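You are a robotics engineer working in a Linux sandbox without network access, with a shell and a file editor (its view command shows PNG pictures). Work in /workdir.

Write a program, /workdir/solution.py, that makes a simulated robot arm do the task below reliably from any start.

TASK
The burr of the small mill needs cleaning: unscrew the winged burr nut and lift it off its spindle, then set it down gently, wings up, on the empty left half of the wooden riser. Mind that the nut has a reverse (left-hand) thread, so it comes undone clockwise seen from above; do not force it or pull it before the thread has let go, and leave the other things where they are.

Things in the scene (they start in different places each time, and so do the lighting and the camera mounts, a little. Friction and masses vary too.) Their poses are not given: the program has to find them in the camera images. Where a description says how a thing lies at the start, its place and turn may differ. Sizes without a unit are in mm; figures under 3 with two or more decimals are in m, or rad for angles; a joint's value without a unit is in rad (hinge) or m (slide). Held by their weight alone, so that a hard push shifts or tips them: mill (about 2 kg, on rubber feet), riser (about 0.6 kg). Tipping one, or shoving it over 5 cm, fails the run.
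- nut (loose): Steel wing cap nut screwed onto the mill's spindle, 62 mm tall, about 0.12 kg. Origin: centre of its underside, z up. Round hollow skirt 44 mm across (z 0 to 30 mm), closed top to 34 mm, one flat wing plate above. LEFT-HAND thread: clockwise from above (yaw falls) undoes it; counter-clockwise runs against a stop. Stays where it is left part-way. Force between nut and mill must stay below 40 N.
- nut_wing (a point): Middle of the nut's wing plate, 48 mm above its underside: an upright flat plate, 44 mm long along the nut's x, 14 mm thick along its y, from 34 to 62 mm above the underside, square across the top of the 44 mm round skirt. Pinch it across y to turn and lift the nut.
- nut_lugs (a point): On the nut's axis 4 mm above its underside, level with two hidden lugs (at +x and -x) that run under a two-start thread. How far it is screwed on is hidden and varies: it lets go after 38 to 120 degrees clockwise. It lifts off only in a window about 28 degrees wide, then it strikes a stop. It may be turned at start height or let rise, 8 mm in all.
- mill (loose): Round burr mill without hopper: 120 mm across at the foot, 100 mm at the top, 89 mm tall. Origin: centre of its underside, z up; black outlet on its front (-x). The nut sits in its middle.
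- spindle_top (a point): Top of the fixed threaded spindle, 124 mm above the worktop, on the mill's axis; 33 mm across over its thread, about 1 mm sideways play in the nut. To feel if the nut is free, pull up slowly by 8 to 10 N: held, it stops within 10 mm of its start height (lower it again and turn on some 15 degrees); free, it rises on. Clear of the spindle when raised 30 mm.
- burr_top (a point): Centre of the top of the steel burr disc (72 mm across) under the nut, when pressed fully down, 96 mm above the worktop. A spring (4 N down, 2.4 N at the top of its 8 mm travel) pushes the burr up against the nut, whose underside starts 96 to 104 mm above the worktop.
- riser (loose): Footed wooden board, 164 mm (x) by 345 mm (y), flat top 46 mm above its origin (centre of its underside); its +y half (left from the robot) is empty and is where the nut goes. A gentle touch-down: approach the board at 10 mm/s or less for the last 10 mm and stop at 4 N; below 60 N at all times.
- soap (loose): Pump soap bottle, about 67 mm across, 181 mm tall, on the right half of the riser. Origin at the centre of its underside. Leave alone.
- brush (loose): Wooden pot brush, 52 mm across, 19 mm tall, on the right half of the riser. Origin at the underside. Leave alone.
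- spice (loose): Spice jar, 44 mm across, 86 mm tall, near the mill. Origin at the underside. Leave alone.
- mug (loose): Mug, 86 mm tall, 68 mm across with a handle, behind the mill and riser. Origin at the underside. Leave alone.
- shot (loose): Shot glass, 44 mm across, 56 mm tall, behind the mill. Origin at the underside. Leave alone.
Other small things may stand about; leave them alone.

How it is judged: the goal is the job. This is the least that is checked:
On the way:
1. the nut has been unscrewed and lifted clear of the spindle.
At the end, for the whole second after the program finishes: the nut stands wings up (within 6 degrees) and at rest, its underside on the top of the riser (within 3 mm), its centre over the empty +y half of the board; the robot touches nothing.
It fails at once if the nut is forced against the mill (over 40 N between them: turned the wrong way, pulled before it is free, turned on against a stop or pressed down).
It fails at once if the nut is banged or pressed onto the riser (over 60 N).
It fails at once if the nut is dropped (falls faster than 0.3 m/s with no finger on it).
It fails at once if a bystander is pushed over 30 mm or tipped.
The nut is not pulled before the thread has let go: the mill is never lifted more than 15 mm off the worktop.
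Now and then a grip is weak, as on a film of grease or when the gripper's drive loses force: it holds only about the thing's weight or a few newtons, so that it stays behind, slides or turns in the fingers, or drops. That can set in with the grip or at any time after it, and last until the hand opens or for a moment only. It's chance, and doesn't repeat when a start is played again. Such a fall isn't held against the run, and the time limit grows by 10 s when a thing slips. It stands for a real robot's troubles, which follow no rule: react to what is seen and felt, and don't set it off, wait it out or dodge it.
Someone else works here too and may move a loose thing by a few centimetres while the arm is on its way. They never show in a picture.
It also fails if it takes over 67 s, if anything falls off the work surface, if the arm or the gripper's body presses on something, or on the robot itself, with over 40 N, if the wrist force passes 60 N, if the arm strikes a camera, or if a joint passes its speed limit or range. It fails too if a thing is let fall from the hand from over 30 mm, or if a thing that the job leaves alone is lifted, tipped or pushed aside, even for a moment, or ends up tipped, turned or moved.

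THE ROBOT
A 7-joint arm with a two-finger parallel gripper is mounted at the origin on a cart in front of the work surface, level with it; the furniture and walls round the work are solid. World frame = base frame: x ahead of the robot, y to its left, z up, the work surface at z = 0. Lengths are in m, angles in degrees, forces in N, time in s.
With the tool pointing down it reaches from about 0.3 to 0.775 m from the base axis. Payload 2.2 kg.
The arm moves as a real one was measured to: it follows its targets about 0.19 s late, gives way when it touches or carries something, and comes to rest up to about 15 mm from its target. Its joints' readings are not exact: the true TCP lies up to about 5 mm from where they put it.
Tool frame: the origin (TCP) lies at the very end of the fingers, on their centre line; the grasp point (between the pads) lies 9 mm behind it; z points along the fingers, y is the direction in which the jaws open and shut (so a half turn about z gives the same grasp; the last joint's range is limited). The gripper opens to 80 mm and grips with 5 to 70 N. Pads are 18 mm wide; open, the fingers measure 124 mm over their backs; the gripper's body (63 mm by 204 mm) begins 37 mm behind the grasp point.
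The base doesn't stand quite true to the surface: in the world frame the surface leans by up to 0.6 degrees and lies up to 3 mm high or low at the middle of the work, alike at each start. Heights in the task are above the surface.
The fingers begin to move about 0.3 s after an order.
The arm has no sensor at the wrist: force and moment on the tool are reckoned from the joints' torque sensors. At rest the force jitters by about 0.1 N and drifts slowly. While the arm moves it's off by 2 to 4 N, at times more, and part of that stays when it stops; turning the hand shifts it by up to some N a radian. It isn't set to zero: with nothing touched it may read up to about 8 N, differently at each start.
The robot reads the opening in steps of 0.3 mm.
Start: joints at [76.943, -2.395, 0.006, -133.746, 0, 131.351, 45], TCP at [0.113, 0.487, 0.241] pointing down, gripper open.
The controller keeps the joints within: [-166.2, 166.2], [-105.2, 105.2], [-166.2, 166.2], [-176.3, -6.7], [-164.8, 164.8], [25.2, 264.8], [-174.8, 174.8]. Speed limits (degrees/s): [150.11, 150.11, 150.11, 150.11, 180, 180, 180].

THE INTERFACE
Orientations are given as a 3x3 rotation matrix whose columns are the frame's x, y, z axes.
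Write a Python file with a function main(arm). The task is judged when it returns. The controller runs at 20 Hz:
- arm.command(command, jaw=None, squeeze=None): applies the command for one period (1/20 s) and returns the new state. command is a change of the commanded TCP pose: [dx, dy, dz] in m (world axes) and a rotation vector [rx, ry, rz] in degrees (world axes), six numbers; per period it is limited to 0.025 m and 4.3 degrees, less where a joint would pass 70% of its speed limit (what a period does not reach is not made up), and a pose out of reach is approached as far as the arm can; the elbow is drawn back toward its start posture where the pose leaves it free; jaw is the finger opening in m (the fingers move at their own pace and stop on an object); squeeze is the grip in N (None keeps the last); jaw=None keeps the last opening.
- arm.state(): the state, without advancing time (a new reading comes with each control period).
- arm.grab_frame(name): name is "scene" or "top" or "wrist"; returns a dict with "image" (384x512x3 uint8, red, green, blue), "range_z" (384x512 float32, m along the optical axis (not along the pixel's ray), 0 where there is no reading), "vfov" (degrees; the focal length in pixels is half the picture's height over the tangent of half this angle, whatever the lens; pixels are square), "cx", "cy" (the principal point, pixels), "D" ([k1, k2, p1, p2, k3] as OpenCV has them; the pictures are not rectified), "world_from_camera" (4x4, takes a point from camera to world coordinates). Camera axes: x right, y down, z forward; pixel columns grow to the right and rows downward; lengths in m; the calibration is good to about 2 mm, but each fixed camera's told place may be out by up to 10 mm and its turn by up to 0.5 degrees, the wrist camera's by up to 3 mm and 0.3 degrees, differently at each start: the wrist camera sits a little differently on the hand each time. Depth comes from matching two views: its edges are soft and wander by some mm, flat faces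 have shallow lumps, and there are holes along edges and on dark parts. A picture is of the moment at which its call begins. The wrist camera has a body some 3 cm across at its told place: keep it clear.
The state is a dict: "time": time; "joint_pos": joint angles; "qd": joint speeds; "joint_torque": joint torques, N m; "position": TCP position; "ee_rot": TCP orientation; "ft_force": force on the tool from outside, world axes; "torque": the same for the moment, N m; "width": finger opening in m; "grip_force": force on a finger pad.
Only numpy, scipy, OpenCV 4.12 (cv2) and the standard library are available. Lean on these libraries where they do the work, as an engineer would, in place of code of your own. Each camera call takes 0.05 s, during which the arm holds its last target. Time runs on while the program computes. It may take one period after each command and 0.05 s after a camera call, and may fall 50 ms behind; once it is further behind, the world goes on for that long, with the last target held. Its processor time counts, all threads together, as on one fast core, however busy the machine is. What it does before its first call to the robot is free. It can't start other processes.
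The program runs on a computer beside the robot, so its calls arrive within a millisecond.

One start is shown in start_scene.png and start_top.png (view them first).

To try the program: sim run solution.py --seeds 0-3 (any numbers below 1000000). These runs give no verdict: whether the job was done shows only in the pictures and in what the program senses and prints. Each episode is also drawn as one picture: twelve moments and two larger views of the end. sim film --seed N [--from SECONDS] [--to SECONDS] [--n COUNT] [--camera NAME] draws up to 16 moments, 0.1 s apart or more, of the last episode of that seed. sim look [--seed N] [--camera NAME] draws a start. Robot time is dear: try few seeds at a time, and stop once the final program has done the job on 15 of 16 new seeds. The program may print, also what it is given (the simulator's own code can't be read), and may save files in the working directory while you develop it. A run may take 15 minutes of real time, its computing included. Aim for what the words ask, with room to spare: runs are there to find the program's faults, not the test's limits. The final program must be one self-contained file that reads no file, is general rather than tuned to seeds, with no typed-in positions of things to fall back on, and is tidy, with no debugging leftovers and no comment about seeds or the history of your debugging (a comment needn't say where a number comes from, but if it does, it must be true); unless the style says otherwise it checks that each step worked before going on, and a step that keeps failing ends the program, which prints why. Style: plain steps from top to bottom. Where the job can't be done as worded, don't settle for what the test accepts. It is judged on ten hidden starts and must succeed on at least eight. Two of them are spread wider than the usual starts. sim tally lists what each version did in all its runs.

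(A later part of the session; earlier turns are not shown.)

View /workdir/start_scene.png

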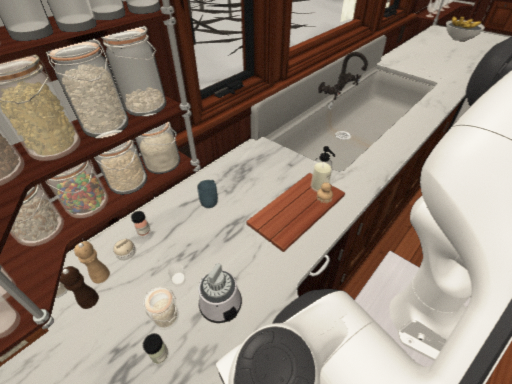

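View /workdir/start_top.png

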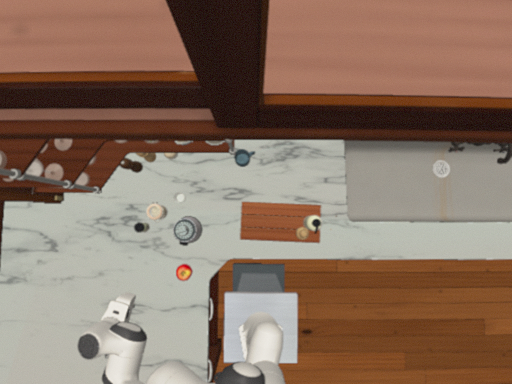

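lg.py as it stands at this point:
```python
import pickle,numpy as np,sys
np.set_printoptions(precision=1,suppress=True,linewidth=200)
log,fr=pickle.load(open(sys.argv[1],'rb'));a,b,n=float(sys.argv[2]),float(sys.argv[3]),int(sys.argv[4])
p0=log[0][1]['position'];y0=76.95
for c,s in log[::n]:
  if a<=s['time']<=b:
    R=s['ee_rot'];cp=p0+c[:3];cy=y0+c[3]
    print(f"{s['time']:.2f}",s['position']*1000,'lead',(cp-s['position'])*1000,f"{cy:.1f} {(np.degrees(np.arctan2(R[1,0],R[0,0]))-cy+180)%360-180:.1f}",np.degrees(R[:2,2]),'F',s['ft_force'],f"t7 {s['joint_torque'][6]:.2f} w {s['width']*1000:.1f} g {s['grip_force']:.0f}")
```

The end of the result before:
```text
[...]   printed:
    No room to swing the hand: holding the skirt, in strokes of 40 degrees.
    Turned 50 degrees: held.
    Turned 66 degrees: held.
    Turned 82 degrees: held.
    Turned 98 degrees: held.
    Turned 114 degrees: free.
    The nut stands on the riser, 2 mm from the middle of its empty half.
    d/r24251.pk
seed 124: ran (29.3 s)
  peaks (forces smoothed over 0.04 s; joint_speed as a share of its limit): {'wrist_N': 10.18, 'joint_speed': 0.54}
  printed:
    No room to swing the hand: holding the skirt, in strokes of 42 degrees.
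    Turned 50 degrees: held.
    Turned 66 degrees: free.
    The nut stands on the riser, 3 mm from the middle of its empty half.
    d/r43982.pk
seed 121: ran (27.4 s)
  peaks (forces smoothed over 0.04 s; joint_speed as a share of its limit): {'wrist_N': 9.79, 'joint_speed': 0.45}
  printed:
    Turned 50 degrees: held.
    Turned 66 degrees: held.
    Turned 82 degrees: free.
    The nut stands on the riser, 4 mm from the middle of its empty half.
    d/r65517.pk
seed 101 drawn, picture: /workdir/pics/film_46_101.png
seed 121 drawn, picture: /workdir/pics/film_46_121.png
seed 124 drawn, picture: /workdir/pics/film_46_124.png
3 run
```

```bash
cd /workdir; python3 lg.py d/r24251.pk 20 36 3|cut -c1-130; python3 lg.py d/r43982.pk 15 21 3|cut -c1-130; cat solution.py
```

View /workdir/pics/film_43_155.png

```text
20.10 [667.6 224.3 127.2] lead [ 1.5  1.3 -4. ] 194.7 4.8 [-0.8  0. ] F [-1.5 -8.6 -0.3] t7 2.70 w 42.5 g 40
20.25 [667.6 224.3 127.1] lead [ 1.5  1.3 -3.8] 190.2 6.3 [-0.7 -0.1] F [-2.7 -8.6  0.8] t7 2.55 w 42.5 g 40
20.40 [667.6 224.1 126.9] lead [ 1.5  1.5 -3.7] 185.7 6.7 [-0.7 -0.2] F [-2.  -8.3  0.4] t7 2.44 w 42.5 g 40
20.55 [667.6 224.  126.8] lead [ 1.5  1.6 -3.6] 184.7 3.6 [-0.7 -0.3] F [-0.9 -5.5 -0.5] t7 1.58 w 42.5 g 40
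20.75 [667.6 224.  126.8] lead [ 1.5  1.6 -2.1] 184.7 1.5 [-0.7 -0.3] F [-1.4 -6.8  1.1] t7 1.99 w 42.5 g 40
20.90 [667.6 224.  126.9] lead [1.5 1.6 2.4] 184.7 1.2 [-0.7 -0.3] F [-1.4 -7.4  0.9] t7 2.11 w 42.5 g 40
21.05 [667.7 224.  127. ] lead [1.4 1.6 6.7] 184.7 1.1 [-0.7 -0.3] F [-1.7 -7.5  0.2] t7 2.13 w 42.5 g 40
21.20 [668.2 224.3 128.7] lead [0.8 1.3 9.5] 184.7 1.0 [-0.5 -0.3] F [-2.4 -6.7 -1. ] t7 2.04 w 42.5 g 40
21.35 [668.4 224.5 129.6] lead [ 0.7  1.1 13.1] 184.7 1.0 [-0.5 -0.3] F [-2.6 -7.8 -3.9] t7 2.12 w 42.5 g 40
21.50 [668.5 224.5 129.8] lead [ 0.6  1.1 17.4] 184.7 1.0 [-0.5 -0.3] F [-3.2 -8.4 -5.5] t7 2.19 w 42.5 g 40
21.65 [668.5 224.5 130.1] lead [ 0.5  1.1 21.4] 184.7 1.0 [-0.4 -0.2] F [-3.7 -8.  -7.5] t7 2.15 w 42.5 g 40
21.85 [668.2 224.5 130.4] lead [ 0.9  1.1 22.7] 184.7 1.0 [-0.5 -0.3] F [-3.4 -7.8 -9.8] t7 2.14 w 42.5 g 40
22.00 [668.2 224.4 130.4] lead [ 0.9  1.2 17.8] 184.7 0.9 [-0.5 -0.3] F [-3.5 -7.9 -9.6] t7 2.17 w 42.5 g 40
22.15 [668.1 224.4 130.2] lead [1.  1.2 9.6] 184.7 0.9 [-0.5 -0.3] F [-2.5 -7.7 -8.1] t7 2.15 w 42.5 g 40
22.30 [667.9 224.3 129.9] lead [1.2 1.3 1.1] 184.7 0.9 [-0.6 -0.3] F [-1.4 -7.2 -5.2] t7 2.09 w 42.5 g 40
22.45 [667.7 224.3 129.4] lead [ 1.4  1.3 -4.7] 184.7 0.9 [-0.6 -0.3] F [-0.1 -7.8 -1.7] t7 2.10 w 42.5 g 40
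22.60 [667.6 224.3 128.8] lead [ 1.5  1.3 -5.5] 184.7 0.9 [-0.6 -0.3] F [ 0.2 -7.6  0.3] t7 2.00 w 42.5 g 40
22.75 [667.6 224.2 127.8] lead [ 1.5  1.4 -4.6] 181.7 3.8 [-0.6 -0.3] F [-0.2 -7.8  1.2] t7 2.24 w 42.5 g 40
22.90 [667.6 223.9 127.5] lead [ 1.4  1.7 -4.3] 177.2 6.0 [-0.7 -0.3] F [-0.3 -6.9  0.8] t7 1.98 w 42.5 g 40
23.05 [667.7 223.7 127.5] lead [ 1.4  1.9 -4.3] 172.7 6.6 [-0.7 -0.2] F [-0.1 -6.4  0.6] t7 1.79 w 42.5 g 40
23.20 [667.7 223.6 127.5] lead [ 1.3  2.  -4.3] 168.7 6.3 [-0.7 -0.3] F [-1.5 -7.4 -1.8] t7 2.01 w 42.5 g 40
23.35 [667.8 223.6 127.6] lead [ 1.3  2.  -4.4] 168.7 2.7 [-0.6 -0.3] F [-1.5 -7.5 -1.9] t7 1.85 w 42.5 g 40
23.55 [667.8 223.6 127.7] lead [ 1.3  2.  -1.4] 168.7 1.3 [-0.6 -0.4] F [-0.9 -7.9 -0.9] t7 1.93 w 42.5 g 40
23.70 [667.8 223.6 127.7] lead [1.2 2.  3. ] 168.7 1.1 [-0.6 -0.4] F [-0.9 -7.9 -0.7] t7 1.93 w 42.5 g 40
23.85 [668.  223.7 127.9] lead [1.1 2.  7.3] 168.7 1.0 [-0.6 -0.4] F [-1.9 -8.4 -1.2] t7 2.10 w 42.5 g 40
24.00 [668.5 223.9 129.9] lead [0.5 1.7 9.8] 168.7 0.9 [-0.5 -0.3] F [-1.4 -7.7 -2.7] t7 1.91 w 42.5 g 40
24.15 [668.6 224.2 130.5] lead [ 0.4  1.4 13.7] 168.7 0.9 [-0.4 -0.3] F [-1.6 -8.4 -5.2] t7 2.02 w 42.5 g 40
24.30 [668.7 224.2 130.8] lead [ 0.4  1.4 17.8] 168.7 0.9 [-0.4 -0.3] F [-2.2 -8.3 -7.1] t7 1.97 w 42.5 g 40
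24.45 [668.8 224.4 131.1] lead [ 0.3  1.2 20.6] 168.7 0.8 [-0.4 -0.3] F [-3.1 -8.8 -8.5] t7 2.04 w 42.5 g 40
24.65 [668.5 224.5 131.4] lead [ 0.6  1.1 19.5] 168.7 0.8 [-0.4 -0.3] F [-2.3 -8.9 -9.7] t7 1.97 w 42.5 g 40
24.80 [668.3 224.5 131.3] lead [0.8 1.1 2.3] 168.7 0.8 [-0.4 -0.3] F [-1.3 -8.4 -8.2] t7 1.95 w 42.5 g 40
24.95 [668.  224.4 130.5] lead [1.1 1.2 0.8] 168.7 0.8 [-0.5 -0.3] F [ 0.4 -8.1 -3.5] t7 1.84 w 42.5 g 40
25.10 [667.9 224.4 130.4] lead [1.1 1.2 0.9] 168.7 0.8 [-0.5 -0.3] F [ 0.4 -8.3 -3. ] t7 1.88 w 42.5 g 40
25.25 [668.  224.4 130.4] lead [1.1 1.2 0.9] 168.7 0.8 [-0.5 -0.3] F [ 0.3 -8.2 -3.1] t7 1.88 w 42.5 g 40
25.40 [668.1 224.3 130.5] lead [1.  1.3 0.7] 168.7 0.7 [-0.5 -0.3] F [ 0.4 -8.7 -1.2] t7 1.92 w 53.4 g 0
25.55 [668.1 224.3 130.5] lead [1.  1.3 0.7] 168.7 0.7 [-0.5 -0.3] F [ 0.5 -8.4 -1.1] t7 1.86 w 61.7 g 0
25.70 [668.1 224.1 130.5] lead [1.  1.5 0.8] 168.7 0.7 [-0.5 -0.3] F [ 0.5 -8.4 -0.9] t7 1.87 w 62.0 g 0
25.85 [668.1 224.2 130.5] lead [1.  1.5 0.2] 172.0 -2.6 [-0.5 -0.3] F [ 0.7 -8.5 -1. ] t7 1.37 w 62.0 g 0
26.00 [667.6 225.6 130.4] lead [ 1.4  0.1 -1. ] 180.0 -8.8 [-0.6 -0.1] F [ 1.5 -8.4 -1.1] t7 0.87 w 62.0 g 0
26.15 [667.2 226.7 130.4] lead [ 1.8 -0.9 -2.4] 189.4 -12.0 [-0.6 -0.1] F [  0.6 -10.1  -1.4] t7 1.53 w 62.0 g 0
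26.30 [667.3 226.5 130.4] lead [ 1.6 -0.6 -3.7] 197.4 -11.5 [-0.6 -0. ] F [  0.6 -10.2  -2. ] t7 1.81 w 62.0 g 0
26.45 [667.7 225.7 130.7] lead [ 1.2  0.2 -4.6] 200.7 -7.1 [-0.6  0.1] F [ 1.3 -9.2 -1.8] t7 1.76 w 62.0 g 0
26.60 [667.8 225.2 130.7] lead [ 1.1  0.7 -4.5] 200.7 -2.8 [-0.6  0.1] F [ 3.3 -9.5 -0.6] t7 1.83 w 62.0 g 0
26.75 [667.8 225.2 130.6] lead [ 1.1  0.7 -4.4] 200.7 -1.5 [-0.6  0.1] F [ 3.4 -8.4 -1. ] t7 1.54 w 62.0 g 0
26.90 [667.8 225.2 130.5] lead [ 1.1  0.6 -4.4] 200.7 -1.1 [-0.6  0.1] F [ 3.8 -8.4 -0.6] t7 1.51 w 62.0 g 0
27.05 [667.8 225.2 130.6] lead [ 1.1  0.6 -4.4] 200.7 -1.0 [-0.6  0.1] F [ 3.7 -8.4 -0.5] t7 1.51 w 62.0 g 0
27.20 [667.8 225.2 130.5] lead [ 1.1  0.7 -4.4] 200.7 -0.9 [-0.6  0.1] F [ 3.7 -8.3 -0.6] t7 1.49 w 55.8 g 0
27.35 [667.8 225.2 130.5] lead [ 1.1  0.7 -4.4] 200.7 -0.9 [-0.6  0.1] F [ 4.  -8.7 -0.2] t7 1.55 w 41.9 g 40
27.55 [667.8 225.2 130.5] lead [ 1.1  0.7 -4.3] 200.7 -0.8 [-0.6  0.1] F [ 3.7 -8.5 -0.8] t7 1.55 w 41.6 g 40
27.70 [667.8 225.2 130.5] lead [ 1.1  0.7 -4. ] 200.7 -0.8 [-0.6  0.1] F [ 3.7 -8.5 -0.7] t7 1.54 w 41.6 g 40
27.85 [667.8 225.2 130.5] lead [ 1.1  0.7 -4. ] 200.7 -0.8 [-0.6  0.1] F [ 3.7 -8.5 -0.8] t7 1.58 w 41.6 g 40
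28.00 [667.9 224.9 130.5] lead [ 1.   0.9 -3.9] 196.2 3.7 [-0.6  0.1] F [ 2.8 -8.2 -0.4] t7 2.53 w 41.6 g 40
28.15 [667.9 224.8 130.3] lead [ 1.1  1.1 -3.8] 191.7 6.0 [-0.6 -0.1] F [ 1.2 -9.6  0.2] t7 2.68 w 41.6 g 40
28.30 [667.8 224.6 130.1] lead [ 1.1  1.3 -3.5] 187.2 6.6 [-0.6 -0.2] F [ 1.5 -8.9 -0.6] t7 2.40 w 41.6 g 40
28.45 [667.9 224.4 130. ] lead [ 1.1  1.5 -3.4] 184.7 4.8 [-0.6 -0.2] F [ 0.2 -8.6  0.7] t7 2.28 w 41.6 g 40
28.60 [667.9 224.4 130. ] lead [ 1.1  1.5 -3.4] 184.7 2.1 [-0.6 -0.3] F [ 0.5 -7.8 -1.6] t7 1.98 w 41.6 g 40
28.80 [667.9 224.3 130. ] lead [1.1 1.5 1.1] 184.7 1.2 [-0.6 -0.3] F [ 0.3 -8.3 -1.7] t7 2.15 w 41.6 g 40
28.95 [667.9 224.3 130. ] lead [1.1 1.6 5.6] 184.7 1.1 [-0.6 -0.3] F [ 0.1 -8.6 -1.9] t7 2.24 w 41.6 g 40
29.10 [668.1 224.4 131. ] lead [0.8 1.4 9.1] 184.7 1.0 [-0.5 -0.3] F [-1.7 -8.7 -2.6] t7 2.30 w 41.6 g 40
29.25 [668.6 225.  133.2] lead [ 0.3  0.9 11.4] 184.7 1.0 [-0.3 -0.2] F [ -3.7 -10.1  -3. ] t7 2.56 w 41.6 g 40
29.40 [668.9 225.2 135.1] lead [-0.   0.7 14. ] 184.7 1.0 [-0.2 -0.2] F [-5.1 -9.5 -5. ] t7 2.48 w 41.6 g 40
29.55 [668.9 225.2 137.6] lead [ 0.   0.7 15.9] 184.7 1.0 [-0.2 -0.2] F [-5.  -9.9 -4.9] t7 2.51 w 41.6 g 40
29.70 [669.  225.  142.1] lead [-0.   0.9 15.9] 184.7 1.0 [-0.1 -0.2] F [-4.2 -8.4 -4.9] t7 2.00 w 41.6 g 40
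29.85 [669.5 223.7 147.4] lead [-0.5  2.2 15.2] 184.7 0.9 [-0.  -0.2] F [ -2.5 -10.2  -5.1] t7 2.21 w 41.6 g 40
30.05 [671.8 223.9 155.6] lead [-2.9  1.9 11.4] 184.7 0.8 [ 0.5 -0. ] F [ 1.4 -9.4 -3.6] t7 2.27 w 41.6 g 40
30.20 [672.8 224.3 160.3] lead [-3.9  1.6 11.2] 184.7 0.8 [0.8 0.1] F [ 0.9 -9.8 -4. ] t7 2.41 w 41.6 g 40
30.35 [672.9 224.3 163.8] lead [-3.9  1.6 12.2] 184.7 0.8 [0.9 0.1] F [-0.  -7.9 -4.2] t7 2.05 w 41.6 g 40
30.55 [672.9 224.3 169.4] lead [-4.7  0.7  9.7] 184.6 0.9 [0.8 0.1] F [ 0.2 -7.6 -4.7] t7 1.98 w 41.6 g 40
30.70 [673.1 224.3 172.8] lead [-14.8 -11.2   6.5] 183.5 2.0 [0.9 0.1] F [ 0.6 -7.7 -4. ] t7 2.10 w 41.6 g 40
30.85 [669.6 218.2 173. ] lead [-30.9 -28.6   6.8] 181.3 3.4 [ 0.6 -0.3] F [ 3.4 -6.  -3. ] t7 1.67 w 41.6 g 40
31.00 [656.7 199.1 171.6] lead [-44.7 -41.3   8.7] 178.4 4.5 [-0.2 -0.8] F [ 0.8 -6.3 -3.9] t7 1.85 w 41.6 g 40
31.15 [637.6 168.2 171.3] lead [-56.5 -47.5   9.7] 175.0 5.3 [-0.4 -1. ] F [ 2.8 -7.7 -3.1] t7 1.98 w 41.6 g 40
31.30 [610.7 129.2 172.1] lead [-62.3 -47.8   9.7] 171.3 5.6 [-0.7 -1.2] F [ 1.4 -5.3 -2.2] t7 1.36 w 41.6 g 40
31.45 [578.1  87.1 173.5] lead [-61.6 -43.9   9. ] 167.8 5.5 [-1.  -1.2] F [-0.2 -6.6 -3. ] t7 1.64 w 41.6 g 40
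31.60 [543.3  46.4 174.9] lead [-55.2 -37.2   8.2] 164.6 4.9 [-1.3 -1.1] F [ 1.5 -7.7 -3. ] t7 1.42 w 41.6 g 40
31.75 [510.2  11.1 176.2] lead [-44.3 -28.4   7.4] 162.2 3.6 [-1.5 -0.6] F [ 0.1 -8.4 -3.1] t7 1.28 w 41.6 g 40
31.90 [482.6 -15.8 177.6] lead [-30.1 -17.7   6.4] 160.7 1.9 [-1.6 -0. ] F [-0.9 -6.7 -3.3] t7 0.89 w 41.6 g 40
32.05 [463.5 -32.4 179. ] lead [-13.8  -4.4   5. ] 160.4 0.2 [-1.5  0.3] F [ 0.8 -6.3 -0.6] t7 0.38 w 41.6 g 40
32.20 [454.8 -37.3 180.5] lead [-5.1  0.5  3.5] 160.4 -0.4 [-1.4  0.5] F [ 0.8 -7.2 -2.7] t7 0.78 w 41.6 g 40
32.35 [453.2 -36.6 181.3] lead [-3.5 -0.2  2.8] 160.4 -0.4 [-1.2  0.6] F [ 1.3 -7.4 -2.3] t7 0.98 w 41.6 g 40
32.60 [453.3 -35.5 181.3] lead [-2.9 -1.5 -3.5] 160.4 -0.2 [-1.2  0.5] F [ 0.8 -7.7 -1.8] t7 1.12 w 41.6 g 40
32.75 [453.  -35.7 179.6] lead [ -0.7  -1.7 -16.9] 160.4 -0.3 [-0.9  0.5] F [ 0.5 -6.7 -1.3] t7 0.95 w 41.6 g 40
32.90 [452.6 -36.3 171.2] lead [  2.1  -1.7 -27.2] 160.4 -0.3 [-0.4  0.3] F [-0.3 -5.3 -0.3] t7 0.67 w 41.6 g 40
33.05 [453.1 -37.2 154.8] lead [  3.7  -1.3 -27.6] 160.4 -0.3 [-0.3 -0. ] F [-0.2 -6.7 -0.1] t7 0.87 w 41.6 g 40
33.20 [454.1 -38.2 135.9] lead [  3.9  -0.7 -18.5] 160.4 -0.2 [-0.4 -0.4] F [-1.  -6.6 -0.1] t7 0.89 w 41.6 g 40
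33.35 [453.5 -38.6 121. ] lead [ 4.6 -0.2 -4.3] 160.4 -0.2 [-0.7 -0.6] F [ 0.4 -5.5 -0.7] t7 0.49 w 41.6 g 40
33.50 [453.  -38.8 115.4] lead [ 5.1 -0.   1.3] 160.4 -0.2 [-1.  -0.6] F [-0.2 -6.9 -0.8] t7 0.82 w 41.6 g 40
33.65 [454.1 -38.9 115.8] lead [4.8 0.1 0.7] 160.4 -0.3 [-0.9 -0.6] F [-0.8 -6.2 -1.8] t7 0.84 w 41.6 g 40
33.80 [455.4 -38.9 116.6] lead [ 9.9  0.6 -1.4] 160.4 -0.3 [-0.8 -0.6] F [-2.  -6.6 -2. ] t7 1.07 w 41.6 g 40
33.95 [459.  -38.5 117.6] lead [ 7.1  0.3 -2.5] 160.4 -0.2 [-0.5 -0.6] F [-1.2 -8.  -1.5] t7 1.29 w 41.6 g 40
34.10 [461.8 -38.3 117.2] lead [ 4.3  0.1 -2.1] 160.4 -0.1 [-0.4 -0.6] F [ 0.3 -8.5 -1.3] t7 1.12 w 41.6 g 40
34.30 [462.4 -38.3 116.2] lead [ 3.7  0.2 -2.3] 160.4 -0.1 [-0.5 -0.6] F [-0.2 -8.5 -0.9] t7 1.18 w 41.6 g 40
34.45 [462.1 -38.3 115.3] lead [  3.7   0.1 -14.1] 160.4 -0.1 [-0.6 -0.5] F [-0.2 -8.5  0.2] t7 1.16 w 41.6 g 40
34.60 [462.5 -38.3 109.3] lead [  3.    0.2 -20.7] 160.4 -0.1 [-0.5 -0.6] F [ 1.  -8.4  1.5] t7 0.91 w 41.6 g 40
34.75 [462.  -38.2  96.8] lead [ 3.5  0.  -9.4] 160.4 -0.2 [-0.6 -0.6] F [ 0.7 -6.1  0.7] t7 0.56 w 41.6 g 40
34.90 [460.4 -38.2  88.1] lead [ 5.   0.  -0.7] 160.4 -0.2 [-0.9 -0.6] F [-1.4 -7.8 -1.4] t7 1.18 w 41.6 g 40
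35.10 [461.4 -38.3  87.2] lead [ 4.1  0.1 -0.2] 160.4 -0.2 [-0.9 -0.6] F [-1.5 -6.9 -0.1] t7 1.07 w 41.6 g 40
35.25 [462.  -38.3  87.6] lead [ 3.4  0.2 -1.8] 160.4 -0.2 [-0.8 -0.6] F [-1.6 -6.8 -0.5] t7 1.09 w 41.6 g 40
35.40 [462.  -38.2  87.5] lead [ 3.4  0.1 -2.9] 160.4 -0.2 [-0.8 -0.5] F [-1.6 -6.8 -0.5] t7 1.08 w 41.6 g 40
35.55 [462.  -38.2  86.9] lead [ 3.5  0.  -3.5] 160.4 -0.2 [-0.8 -0.5] F [-1.8 -6.9 -0.2] t7 1.15 w 41.6 g 40
35.70 [461.9 -38.1  85.8] lead [ 3.6 -0.  -3.6] 160.4 -0.2 [-0.8 -0.5] F [-1.6 -6.4 -0.2] t7 1.03 w 41.6 g 40
35.85 [461.8 -38.1  84.4] lead [ 3.7 -0.1 -3.5] 160.4 -0.2 [-0.8 -0.5] F [-1.1 -6.2 -0.6] t7 0.89 w 41.6 g 40
36.00 [461.7 -38.   83.2] lead [ 3.8 -0.1 -3.4] 160.4 -0.2 [-0.8 -0.5] F [-1.7 -5.4 -0.1] t7 0.88 w 41.6 g 40
15.00 [656.9 209.3 128.2] lead [ 0.6  1.2 -6.4] 190.8 0.9 [-0.6 -0.3] F [-4.8  3.8 -1.7] t7 0.55 w 44.0 g 40
15.15 [656.7 209.3 126.2] lead [ 0.8  1.2 -6. ] 190.8 0.9 [-0.6 -0.3] F [-5.2  3.9  0.5] t7 0.56 w 44.0 g 40
15.30 [656.7 209.3 124.8] lead [ 0.8  1.2 -4.6] 187.8 3.9 [-0.6 -0.3] F [-5.   4.3  0.8] t7 0.71 w 44.0 g 40
15.45 [656.7 209.3 124.6] lead [ 0.8  1.2 -4.4] 183.3 6.1 [-0.7 -0.2] F [-5.5  3.8  1. ] t7 0.77 w 44.0 g 40
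15.60 [656.6 209.3 124.5] lead [ 0.8  1.2 -4.3] 178.8 6.7 [-0.7 -0.2] F [-5.2  4.2  1.5] t7 0.70 w 44.0 g 40
15.75 [656.6 209.3 124.6] lead [ 0.8  1.2 -4.3] 174.8 6.3 [-0.7 -0.2] F [-4.7  4.5  2.1] t7 0.69 w 44.0 g 40
15.90 [656.7 209.3 124.6] lead [ 0.8  1.2 -4.4] 174.8 2.7 [-0.6 -0.3] F [-4.4  3.   1.3] t7 0.70 w 44.0 g 40
16.10 [656.7 209.4 124.7] lead [ 0.8  1.2 -1.4] 174.8 1.3 [-0.6 -0.3] F [-4.1  4.1  0.4] t7 0.64 w 44.0 g 40
16.25 [656.7 209.3 124.6] lead [0.8 1.2 3.1] 174.8 1.1 [-0.6 -0.3] F [-4.   4.1  1. ] t7 0.63 w 44.0 g 40
16.40 [656.9 209.4 125. ] lead [0.6 1.2 7.3] 174.8 1.0 [-0.6 -0.3] F [-4.   3.7  0.4] t7 0.65 w 44.0 g 40
16.55 [657.5 209.5 127.2] lead [-0.1  1.   9.6] 174.8 1.0 [-0.4 -0.3] F [-4.9  4.  -0.6] t7 0.67 w 44.0 g 40
16.70 [658.1 210.  129.5] lead [-0.6  0.5 11.7] 174.8 0.9 [-0.2 -0.2] F [-5.6  4.1 -2.9] t7 0.67 w 44.0 g 40
16.85 [658.6 210.2 131.3] lead [-1.1  0.3 14.4] 174.8 0.9 [-0.1 -0.2] F [-7.4  2.7 -3.4] t7 0.76 w 44.0 g 40
17.00 [659.  210.4 134.6] lead [-1.5  0.1 15.7] 174.8 0.8 [ 0.  -0.1] F [-6.3  1.8 -3.8] t7 0.80 w 44.0 g 40
17.15 [660.5 210.6 140.8] lead [-3.  -0.1 13.9] 174.8 0.8 [0.5 0. ] F [-3.2  3.1 -2.8] t7 0.61 w 44.0 g 40
17.35 [661.5 211.1 148.6] lead [-4.1 -0.5 10.7] 174.8 0.8 [0.8 0.2] F [-4.5  4.1 -4. ] t7 0.71 w 44.0 g 40
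17.50 [661.4 211.  152. ] lead [-3.9 -0.5 11.7] 174.8 0.8 [0.8 0.2] F [-5.   3.4 -4.8] t7 0.85 w 44.0 g 40
17.65 [661.1 211.  155.5] lead [-3.6 -0.5 12.7] 174.8 0.8 [0.8 0.2] F [-5.4  3.6 -3.5] t7 0.89 w 44.0 g 40
17.85 [660.9 211.  161.5] lead [-4.  -1.3  9.8] 174.7 0.9 [0.8 0.2] F [-3.9  3.2 -4.2] t7 0.69 w 44.0 g 40
18.00 [661.  210.7 164.8] lead [-11.3 -12.9   6.6] 173.6 1.8 [0.9 0.2] F [-3.7  4.9 -4.2] t7 0.55 w 44.0 g 40
18.15 [659.5 204.4 165.3] lead [-24.3 -30.4   6.5] 171.4 3.2 [0.6 0.1] F [-3.   7.9 -2.9] t7 0.38 w 44.0 g 40
18.30 [649.9 183.4 163.9] lead [-34.9 -42.4   8.4] 168.4 4.4 [-0.3 -0.4] F [-1.7  6.3 -5.2] t7 0.30 w 44.0 g 40
18.45 [635.8 150.2 163.7] lead [-44.8 -48.7   9.1] 164.9 5.3 [-0.6 -0.8] F [-2.5  6.1 -1.6] t7 0.47 w 44.0 g 40
18.60 [615.4 109.  164.3] lead [-50.6 -50.6   9.3] 161.0 5.8 [-0.8 -1.1] F [-1.6  4.7 -2.2] t7 0.44 w 44.0 g 40
18.75 [589.8  63.7 165.2] lead [-51.8 -49.2   8.9] 157.0 5.9 [-1.  -1.2] F [-2.4  5.3 -2.3] t7 0.43 w 44.0 g 40
18.90 [561.2  17.7 166.5] lead [-48.9 -45.3   8.3] 153.2 5.4 [-1.2 -1.2] F [-2.5  5.6 -3.1] t7 0.25 w 44.0 g 40
19.05 [532.3 -25.6 167.8] lead [-42.9 -39.6   7.6] 149.7 4.2 [-1.4 -0.9] F [-1.8  5.  -4.5] t7 -0.20 w 44.0 g 40
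19.20 [505.6 -63.7 169.1] lead [-34.7 -31.8   6.8] 147.0 3.0 [-1.5 -0.5] F [-3.6  5.5 -3.5] t7 0.20 w 44.0 g 40
19.35 [483.4 -94.3 170.3] lead [-24.7 -21.4   5.9] 145.2 1.7 [-1.5 -0. ] F [-3.5  3.5 -2.2] t7 0.22 w 44.0 g 40
19.50 [ 467.6 -114.9  171.4] lead [-13.4  -8.1   4.9] 144.5 0.2 [-1.3  0.4] F [-4.1  4.5 -1. ] t7 0.33 w 44.0 g 40
19.65 [ 459.6 -123.8  172.4] lead [-5.4  0.8  3.9] 144.5 -0.8 [-1.2  0.6] F [-2.   3.1  0.7] t7 -0.04 w 44.0 g 40
19.80 [ 458.  -124.   172.8] lead [-3.8  1.1  3.4] 144.5 -0.9 [-1.2  0.6] F [-1.8  2.3  0.2] t7 0.13 w 44.0 g 40
20.05 [ 458.5 -121.8  172.8] lead [-4.7 -1.2  0.6] 144.5 -0.6 [-1.1  0.6] F [-2.7  2.1  0.7] t7 0.35 w 44.0 g 40
20.20 [ 458.1 -121.8  171.8] lead [ -5.9  -1.1 -10.9] 144.5 -0.6 [-1.   0.6] F [-2.   2.   1.4] t7 0.21 w 44.0 g 40
20.35 [ 455.4 -121.6  166. ] lead [ -5.5  -1.2 -23. ] 144.5 -0.7 [-0.6  0.4] F [-3.   3.2  1.1] t7 0.23 w 44.0 g 40
< truncated lines 139-416 >
...o arrive with: clear of obstacles on the way, else near a wanted last joint angle."""
    swing = bearing(place) - bearing(robot.position)
    angles = np.arange(-WRIST_RANGE + 12, WRIST_RANGE - 12, 5.0)
    yaws = robot.yaw_for_wrist(angles) + swing
    shares = np.linspace(0.15, 1, 8)
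    way = robot.position[:2] + shares[:, None] * (place - robot.position[:2])
    room = room_for_hand(obstacles, way, robot.yaw + shares * (yaws[:, None] - robot.yaw))
    shortfall = np.maximum(ROOM + 0.01 - room, 0).sum(axis=1)
    return yaws[np.argmin(shortfall + 1e-5 * np.abs(angles - wrist))]


def free_stroke(robot, obstacles, place):
    """The least and greatest yaw of a clear turning stroke at a place; None if every yaw is clear."""
    yaws = robot.yaw_for_wrist(np.arange(-WRIST_RANGE, WRIST_RANGE, 2.0))
    room = room_for_hand(obstacles, place, yaws)
    if room.min() > ROOM:
        return None
    best = np.argmax(room - 1e-5 * np.abs(yaws - robot.yaw))
    blocked = yaws[room < ROOM]
    low = max(blocked[blocked < yaws[best]].max(initial=-np.inf), yaws.min())
    high = min(blocked[blocked > yaws[best]].min(initial=np.inf), yaws.max())
    least = NEXT_TURN / 2 + 1
    return min(low, yaws[best] - least), max(high, yaws[best] + least)


def recheck_riser(robot, spot, worktop):
    """Slides the riser's outline to where the wrist camera sees it; gives the spot and its height."""
    points, eye = robot.see("wrist", 8)
    level = worktop + RISER_TOP
    points = points[points[..., 2] < level + 0.015]
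    board = fit_plane(points[points[:, 2] > level - 0.015], 0.003)
    height = height_over(board, points)
    over = height_over(board, eye)
    crossings = eye + (points - eye) * (over / (over - height))[:, None]
    axes = np.array([spot.along, [-spot.along[1], spot.along[0]]])
    local = (crossings[:, :2] - spot.place) @ axes.T
    shifts = np.arange(-0.08, 0.081, 0.004)
    in_length = np.abs(local[:, 0] - shifts[:, None] + RISER_LENGTH / 4) < RISER_LENGTH / 2
    in_width = np.abs(local[:, 1] - shifts[:, None]) < RISER_WIDTH / 2
    votes = (in_length * np.where(height > -0.012, 1.0, -1.0)) @ in_width.T
    votes -= 300 * np.hypot(shifts[:, None], shifts)     # no shift unless an edge calls for it
    place = spot.place + shifts[list(np.unravel_index(votes.argmax(), votes.shape))] @ axes
    return Spot(place, spot.along), board @ [*place, 1.0]


def calibrate_wrist_camera(robot):
    """Finds the error in the camera's told place from where it shows the open fingertips."""
    points = robot.in_tool(robot.see("wrist", 2)[0])
    tips = points[(np.abs(points[..., 2] + 0.009) < 0.005) & (np.abs(points[..., 0]) < 0.02)]
    left, right = tips[tips[:, 1] < 0], tips[tips[:, 1] > 0]
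    if min(len(left), len(right)) < 30:
        raise Failed("the wrist camera does not show the fingers")
    across = (np.percentile(left[:, 1], 95) + np.percentile(right[:, 1], 5)) / 2
    robot.camera_error = robot.camera_error + [np.percentile(tips[:, 0], 70) - FINGER_FACE, across, 0.0]


def find_wing(robot, lowest, highest):
    """The wing of an upright nut with its underside between two heights (wrist camera), or None."""
    points, _ = robot.see("wrist", 2)
    underside = points[..., 2] - NUT_HEIGHT
    band = (underside > lowest) & (underside < highest) & (robot.in_tool(points)[..., 2] > 0.006)
    for patch in blobs(band, 80):
        level = np.percentile(points[patch, 2], 75)
        for face in blobs(patch & (np.abs(points[..., 2] - level) < 0.003), 60):
            centre, length, width, angle = rectangle(points[face])
            if abs(length - WING_LENGTH) < 0.008 and abs(width - WING_THICKNESS) < 0.005:
                return Wing(np.r_[centre, np.median(points[face, 2])], angle)
    return None


def nut_hang(robot, hold):
    """How far the nut's underside hangs below the fingertips; None if it is not held.

    The tops of wing and skirt are two flat levels a known way apart, which are sought in the depths.
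    """
    points = robot.in_tool(robot.see("wrist", 2)[0])
    x, y, z = np.moveaxis(points, -1, 0)
    depths = z[(np.hypot(x, y) < 0.021) & (x > 0.009) & (z < 0.045)]
    readings = np.r_[depths + SKIRT_TOP, depths + NUT_HEIGHT]
    agree = np.abs(readings - np.arange(0.014, hold.top + 0.005, 0.0005)[:, None]) < 0.001
    best = agree[agree.sum(axis=1).argmax()]
    if best.sum() < 40 or abs(robot.state["width"] - hold.width) > 0.003:
        return None
    return np.median(readings[best])


def worktop_height(robot):
    """Height of the worktop under the hand."""
    points, _ = robot.see("wrist", 2)
    plane = fit_plane(points[np.abs(points[..., 2]) < 0.02][::5], 0.003)
    return plane @ [*robot.position[:2], 1.0]


# ---------------------------------------------------------------- steps

def look_for_nut(robot, places, levels):
    """Looks down from each place in turn for a nut standing within one of the ranges of height."""
    for place in places:
        if np.linalg.norm(place - robot.position) > 0.02:
            robot.rise_to(place[2] - 0.03)
            robot.move(place)
        for lowest, highest in levels:
            wing = find_wing(robot, lowest, highest)
            if wing is not None:
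                return wing
    raise Failed("no upright nut is to be seen")


def places_round(centre, height):
    offsets = [(0, 0), (-0.06, 0), (0, 0.06), (0, -0.06)]
    return [np.r_[centre + offset, height] for offset in offsets]


def close_on_nut(robot, hold):
    """Shuts the fingers; gives the grip, or None if the nut is not properly between them."""
    push = robot.push
    robot.jaws(hold.shut)
    hang = nut_hang(robot, hold)
    if hang is None or abs(hang - hold.height) > 0.008:
        return None
    return Grip(hold, hang, robot.position[2], push)


def grip_nut(robot, wing, hold, yaw):
    """Lines up over the nut, goes down round it and grips. Gives the grip and the wing as last seen.

    The skirt is taken at the hand yaw given, the wing at the nearest one that fits it.
    """
    def hand_yaw():
        # A degree clockwise, so that closing cannot tighten the nut.
        return yaw + wrap(wing.yaw - yaw, 180) - 1.0 if hold is BY_WING else yaw

    for _ in range(5):
        yaw = hand_yaw()
        robot.move(wing.top + 0.02 * UP, yaw, speed=0.12, within=0.006, jaw=hold.open)
        underside = wing.top[2] - NUT_HEIGHT
        places = [robot.position] + places_round(wing.top[:2], wing.top[2] + 0.09)
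        wing = look_for_nut(robot, places, [(underside - 0.01, underside + 0.01)])
        if np.linalg.norm((wing.top - robot.position)[:2]) > 0.009 or abs(hand_yaw() - yaw) > 6:
            continue
        if robot.move(wing.top + (hold.height - NUT_HEIGHT) * UP, hand_yaw(), speed=0.06, within=0.002):
            grip = close_on_nut(robot, hold)
            if grip is not None:
                return grip, wing
            robot.jaws(hold.open)
        robot.rise_to(wing.top[2] + 0.02)
    raise Failed("the nut could not be gripped")


def let_go(robot, hold):
    robot.relax()
    robot.jaws(hold.open)


def has_slipped(robot, grip):
    hang = nut_hang(robot, grip.hold)
    return hang is None or abs(hang - grip.hang) > SLIP


def turn_to(robot, yaw):
    """Turns the gripped nut clockwise; if it resists, backs off into the window and returns False."""
    while robot.target_yaw > yaw + 0.01:
        robot.step(turn=-min(TURN_RATE * DT, robot.target_yaw - yaw))
        if robot.yaw - robot.target_yaw > TURN_LAG:
            robot.step(turn=4.0)
            robot.glide(np.zeros(3), robot.yaw - robot.target_yaw + 10.0)
            return False
    robot.wait(0.2)
    return True


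def pull_to(robot, grip, height):
    """Draws the hand slowly up to a height; returns False if it stalls under the test pull."""
    heights = [robot.position[2]] * 4
    for _ in range(120):
        pull = grip.push - robot.push
        heights.append(robot.position[2])
        if heights[-1] > height:
            return True
        if pull > TEST_PULL + 4 or (pull > TEST_PULL and heights[-1] - heights[-5] < 0.001):
            return False
        robot.step(UP * DT * np.interp(pull, [6, TEST_PULL], [0.03, 0.012]))
    return False


def start_new_stroke(robot, grip, yaw):
    """Lets go of the skirt, turns the hand back and grips again; None if that fails."""
    robot.relax()
    goal = robot.position + (grip.hold.height - grip.hang - DEAD_BAND) * UP
    robot.jaws(grip.hold.open)
    robot.move(goal, yaw)
    return close_on_nut(robot, grip.hold)


def lift_clear(robot, grip, worktop):
    """Raises the freed nut until its underside is seen above the spindle; False if that fails."""
    hang = grip.hang
    for _ in range(2):
        if not pull_to(robot, grip, worktop + CARRY_HEIGHT + hang):
            return False
        hang = nut_hang(robot, grip.hold)
        if hang is None:
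            return False
        if robot.position[2] - hang > worktop + SPINDLE_TOP + 0.006:
            return True
    return False


def unscrew(robot, grip, turned, stroke, worktop):
    """Turns and tests until the nut has risen clear of the spindle; False if the grip slips."""
    test_at = max(FIRST_TURN, turned)
    jams = 0
    while test_at < LAST_TURN:
        if robot.target_yaw - stroke[0] < min(test_at - turned, NEXT_TURN):
            grip = start_new_stroke(robot, grip, stroke[1])
            if grip is None:
                return False
        robot.glide((grip.height - DEAD_BAND - robot.target[2]) * UP, speed=0.05)
        robot.wait(0.1)
        before = robot.target_yaw
        smooth = turn_to(robot, max(before - (test_at - turned), stroke[0]))
        turned += before - robot.target_yaw
        if has_slipped(robot, grip):
            return False
        if smooth and turned < test_at - 6.0:
            continue
        free = pull_to(robot, grip, worktop + SPINDLE_TOP - 0.004 + grip.hang)
        if has_slipped(robot, grip):
            return False
        print(f"Turned {turned:.0f} degrees: {'free' if free else 'held'}.")
        if free:
            return lift_clear(robot, grip, worktop)
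        jams += not smooth
        if jams > 2:
            raise Failed("the nut will neither turn nor lift")
        test_at = turned + NEXT_TURN
    raise Failed("the thread has not let go after the full turn")


def leave_on_spindle(robot, hold, worktop):
    """Lowers a slipping nut to the burr, if it is still in the fingers, and opens them."""
    robot.relax()
    for _ in range(4):
        hang = nut_hang(robot, hold)
        if hang is None:
            break
        gap = robot.position[2] - hang - worktop - NUT_SEAT
        if gap < 0.002 or not robot.move(robot.position - gap * UP, speed=0.03, within=0.002):
            break
    let_go(robot, hold)


def take_off_spindle(robot, obstacles, worktop):
    """Grips the nut and unscrews it, gripping afresh if it slips. Gives the hold it hangs in."""
    on_mill = [(worktop + 0.085, worktop + 0.135)]
    wing = look_for_nut(robot, [robot.position] + places_round(robot.position[:2], LOOK_HEIGHT + 0.04), on_mill)
    stroke = free_stroke(robot, obstacles, wing.top[:2])
    if stroke is None:
        hold, yaw, stroke = BY_WING, robot.yaw_for_wrist(WRIST_START), (-np.inf, np.inf)
    else:
        hold, yaw = BY_SKIRT, stroke[1]
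        print(f"No room to swing the hand: holding the skirt, in strokes of {stroke[1] - stroke[0]:.0f} degrees.")
    start_yaw = None
    for _ in range(4):
        grip, wing = grip_nut(robot, wing, hold, yaw)
        start_yaw = wing.yaw if start_yaw is None else start_yaw
        turned = 70 + wrap(start_yaw - wing.yaw - 70, 180)      # between -20 and 160
        if unscrew(robot, grip, turned, stroke, worktop):
            return hold
        print("The nut slipped or caught on the spindle; gripping afresh.")
        leave_on_spindle(robot, hold, worktop)
        wing = look_for_nut(robot, places_round(robot.position[:2], LOOK_HEIGHT - 0.02), on_mill)
        yaw = robot.yaw if hold is BY_WING else stroke[1]
    raise Failed("the nut keeps slipping")


def set_down(robot, hold, spot, board):
    """Lowers the nut, slowly at the last, until it is felt to stand on the board; False if it is lost."""
    hang = nut_hang(robot, hold)
    for gap in (0.04, 0.015):
        if hang is not None:
            robot.move(np.r_[spot.place, board + gap + hang], speed=0.1, within=0.005)
            hang = nut_hang(robot, hold)
    if hang is None:
        return False
    readings = []
    while robot.position[2] > board + 0.012:
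        readings.append(robot.push)
        felt = robot.push - np.median(readings[:15])
        if felt > BUMP or (felt > 4.0 and robot.position[2] - hang < board + 0.003):
            return True
        if len(readings) > 200:
            raise Failed("the nut does not touch down")
        robot.step(-UP * DT * 0.008)
    return False


def do_job(robot):
    # 1. Find the mill, the riser and the furniture with the fixed cameras.
    points = survey(robot)
    mill, spot = find_mill(points), find_riser_spot(points)
    obstacles = find_obstacles(robot, mill)

    # 2. Bring the wrist camera over the mill.
    robot.move(np.r_[mill, LOOK_HEIGHT], yaw_for_trip(robot, obstacles, mill, WRIST_START), jaw=BY_WING.open)
    calibrate_wrist_camera(robot)
    worktop = worktop_height(robot)

    # 3. Unscrew the nut and lift it off.
    hold = take_off_spindle(robot, obstacles, worktop)

    for _ in range(3):
        # 4. Carry it over the riser, and see whether that is still where it was.
        start = robot.position[:2]
        yaw = yaw_for_trip(robot, obstacles, spot.place, robot.state["joint_pos"][6])
        robot.move(np.r_[spot.place, robot.position[2] + 0.005], yaw)
        spot, board = recheck_riser(robot, spot, worktop)

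        # 5. Set it down.
        if not set_down(robot, hold, spot, board):
            print("The nut fell from the fingers.")
        let_go(robot, hold)

        # 6. See where it stands; if that is not on the riser's empty half, pick it up again.
        places = [np.r_[spot.place + share * (start - spot.place), LOOK_HEIGHT] for share in (0, 0.5, 1)]
        levels = [(level - 0.008, level + 0.008) for level in (board, worktop)]
        wing = look_for_nut(robot, places, levels + [(worktop + 0.08, worktop + 0.135)])
        miss = np.linalg.norm(wing.top[:2] - spot.place)
        if abs(wing.top[2] - NUT_HEIGHT - board) < 0.004 and miss < 0.05:
            print(f"The nut stands on the riser, {1000 * miss:.0f} mm from the middle of its empty half.")
            return
        hold = BY_WING
        grip_nut(robot, wing, hold, robot.yaw_for_wrist(0.0))
        robot.rise_to(worktop + CARRY_HEIGHT + hold.height)
    raise Failed("the nut keeps falling")


def main(arm):
    try:
        do_job(Robot(arm))
    except Failed as reason:
        print(f"Stopped: {reason}.")
```

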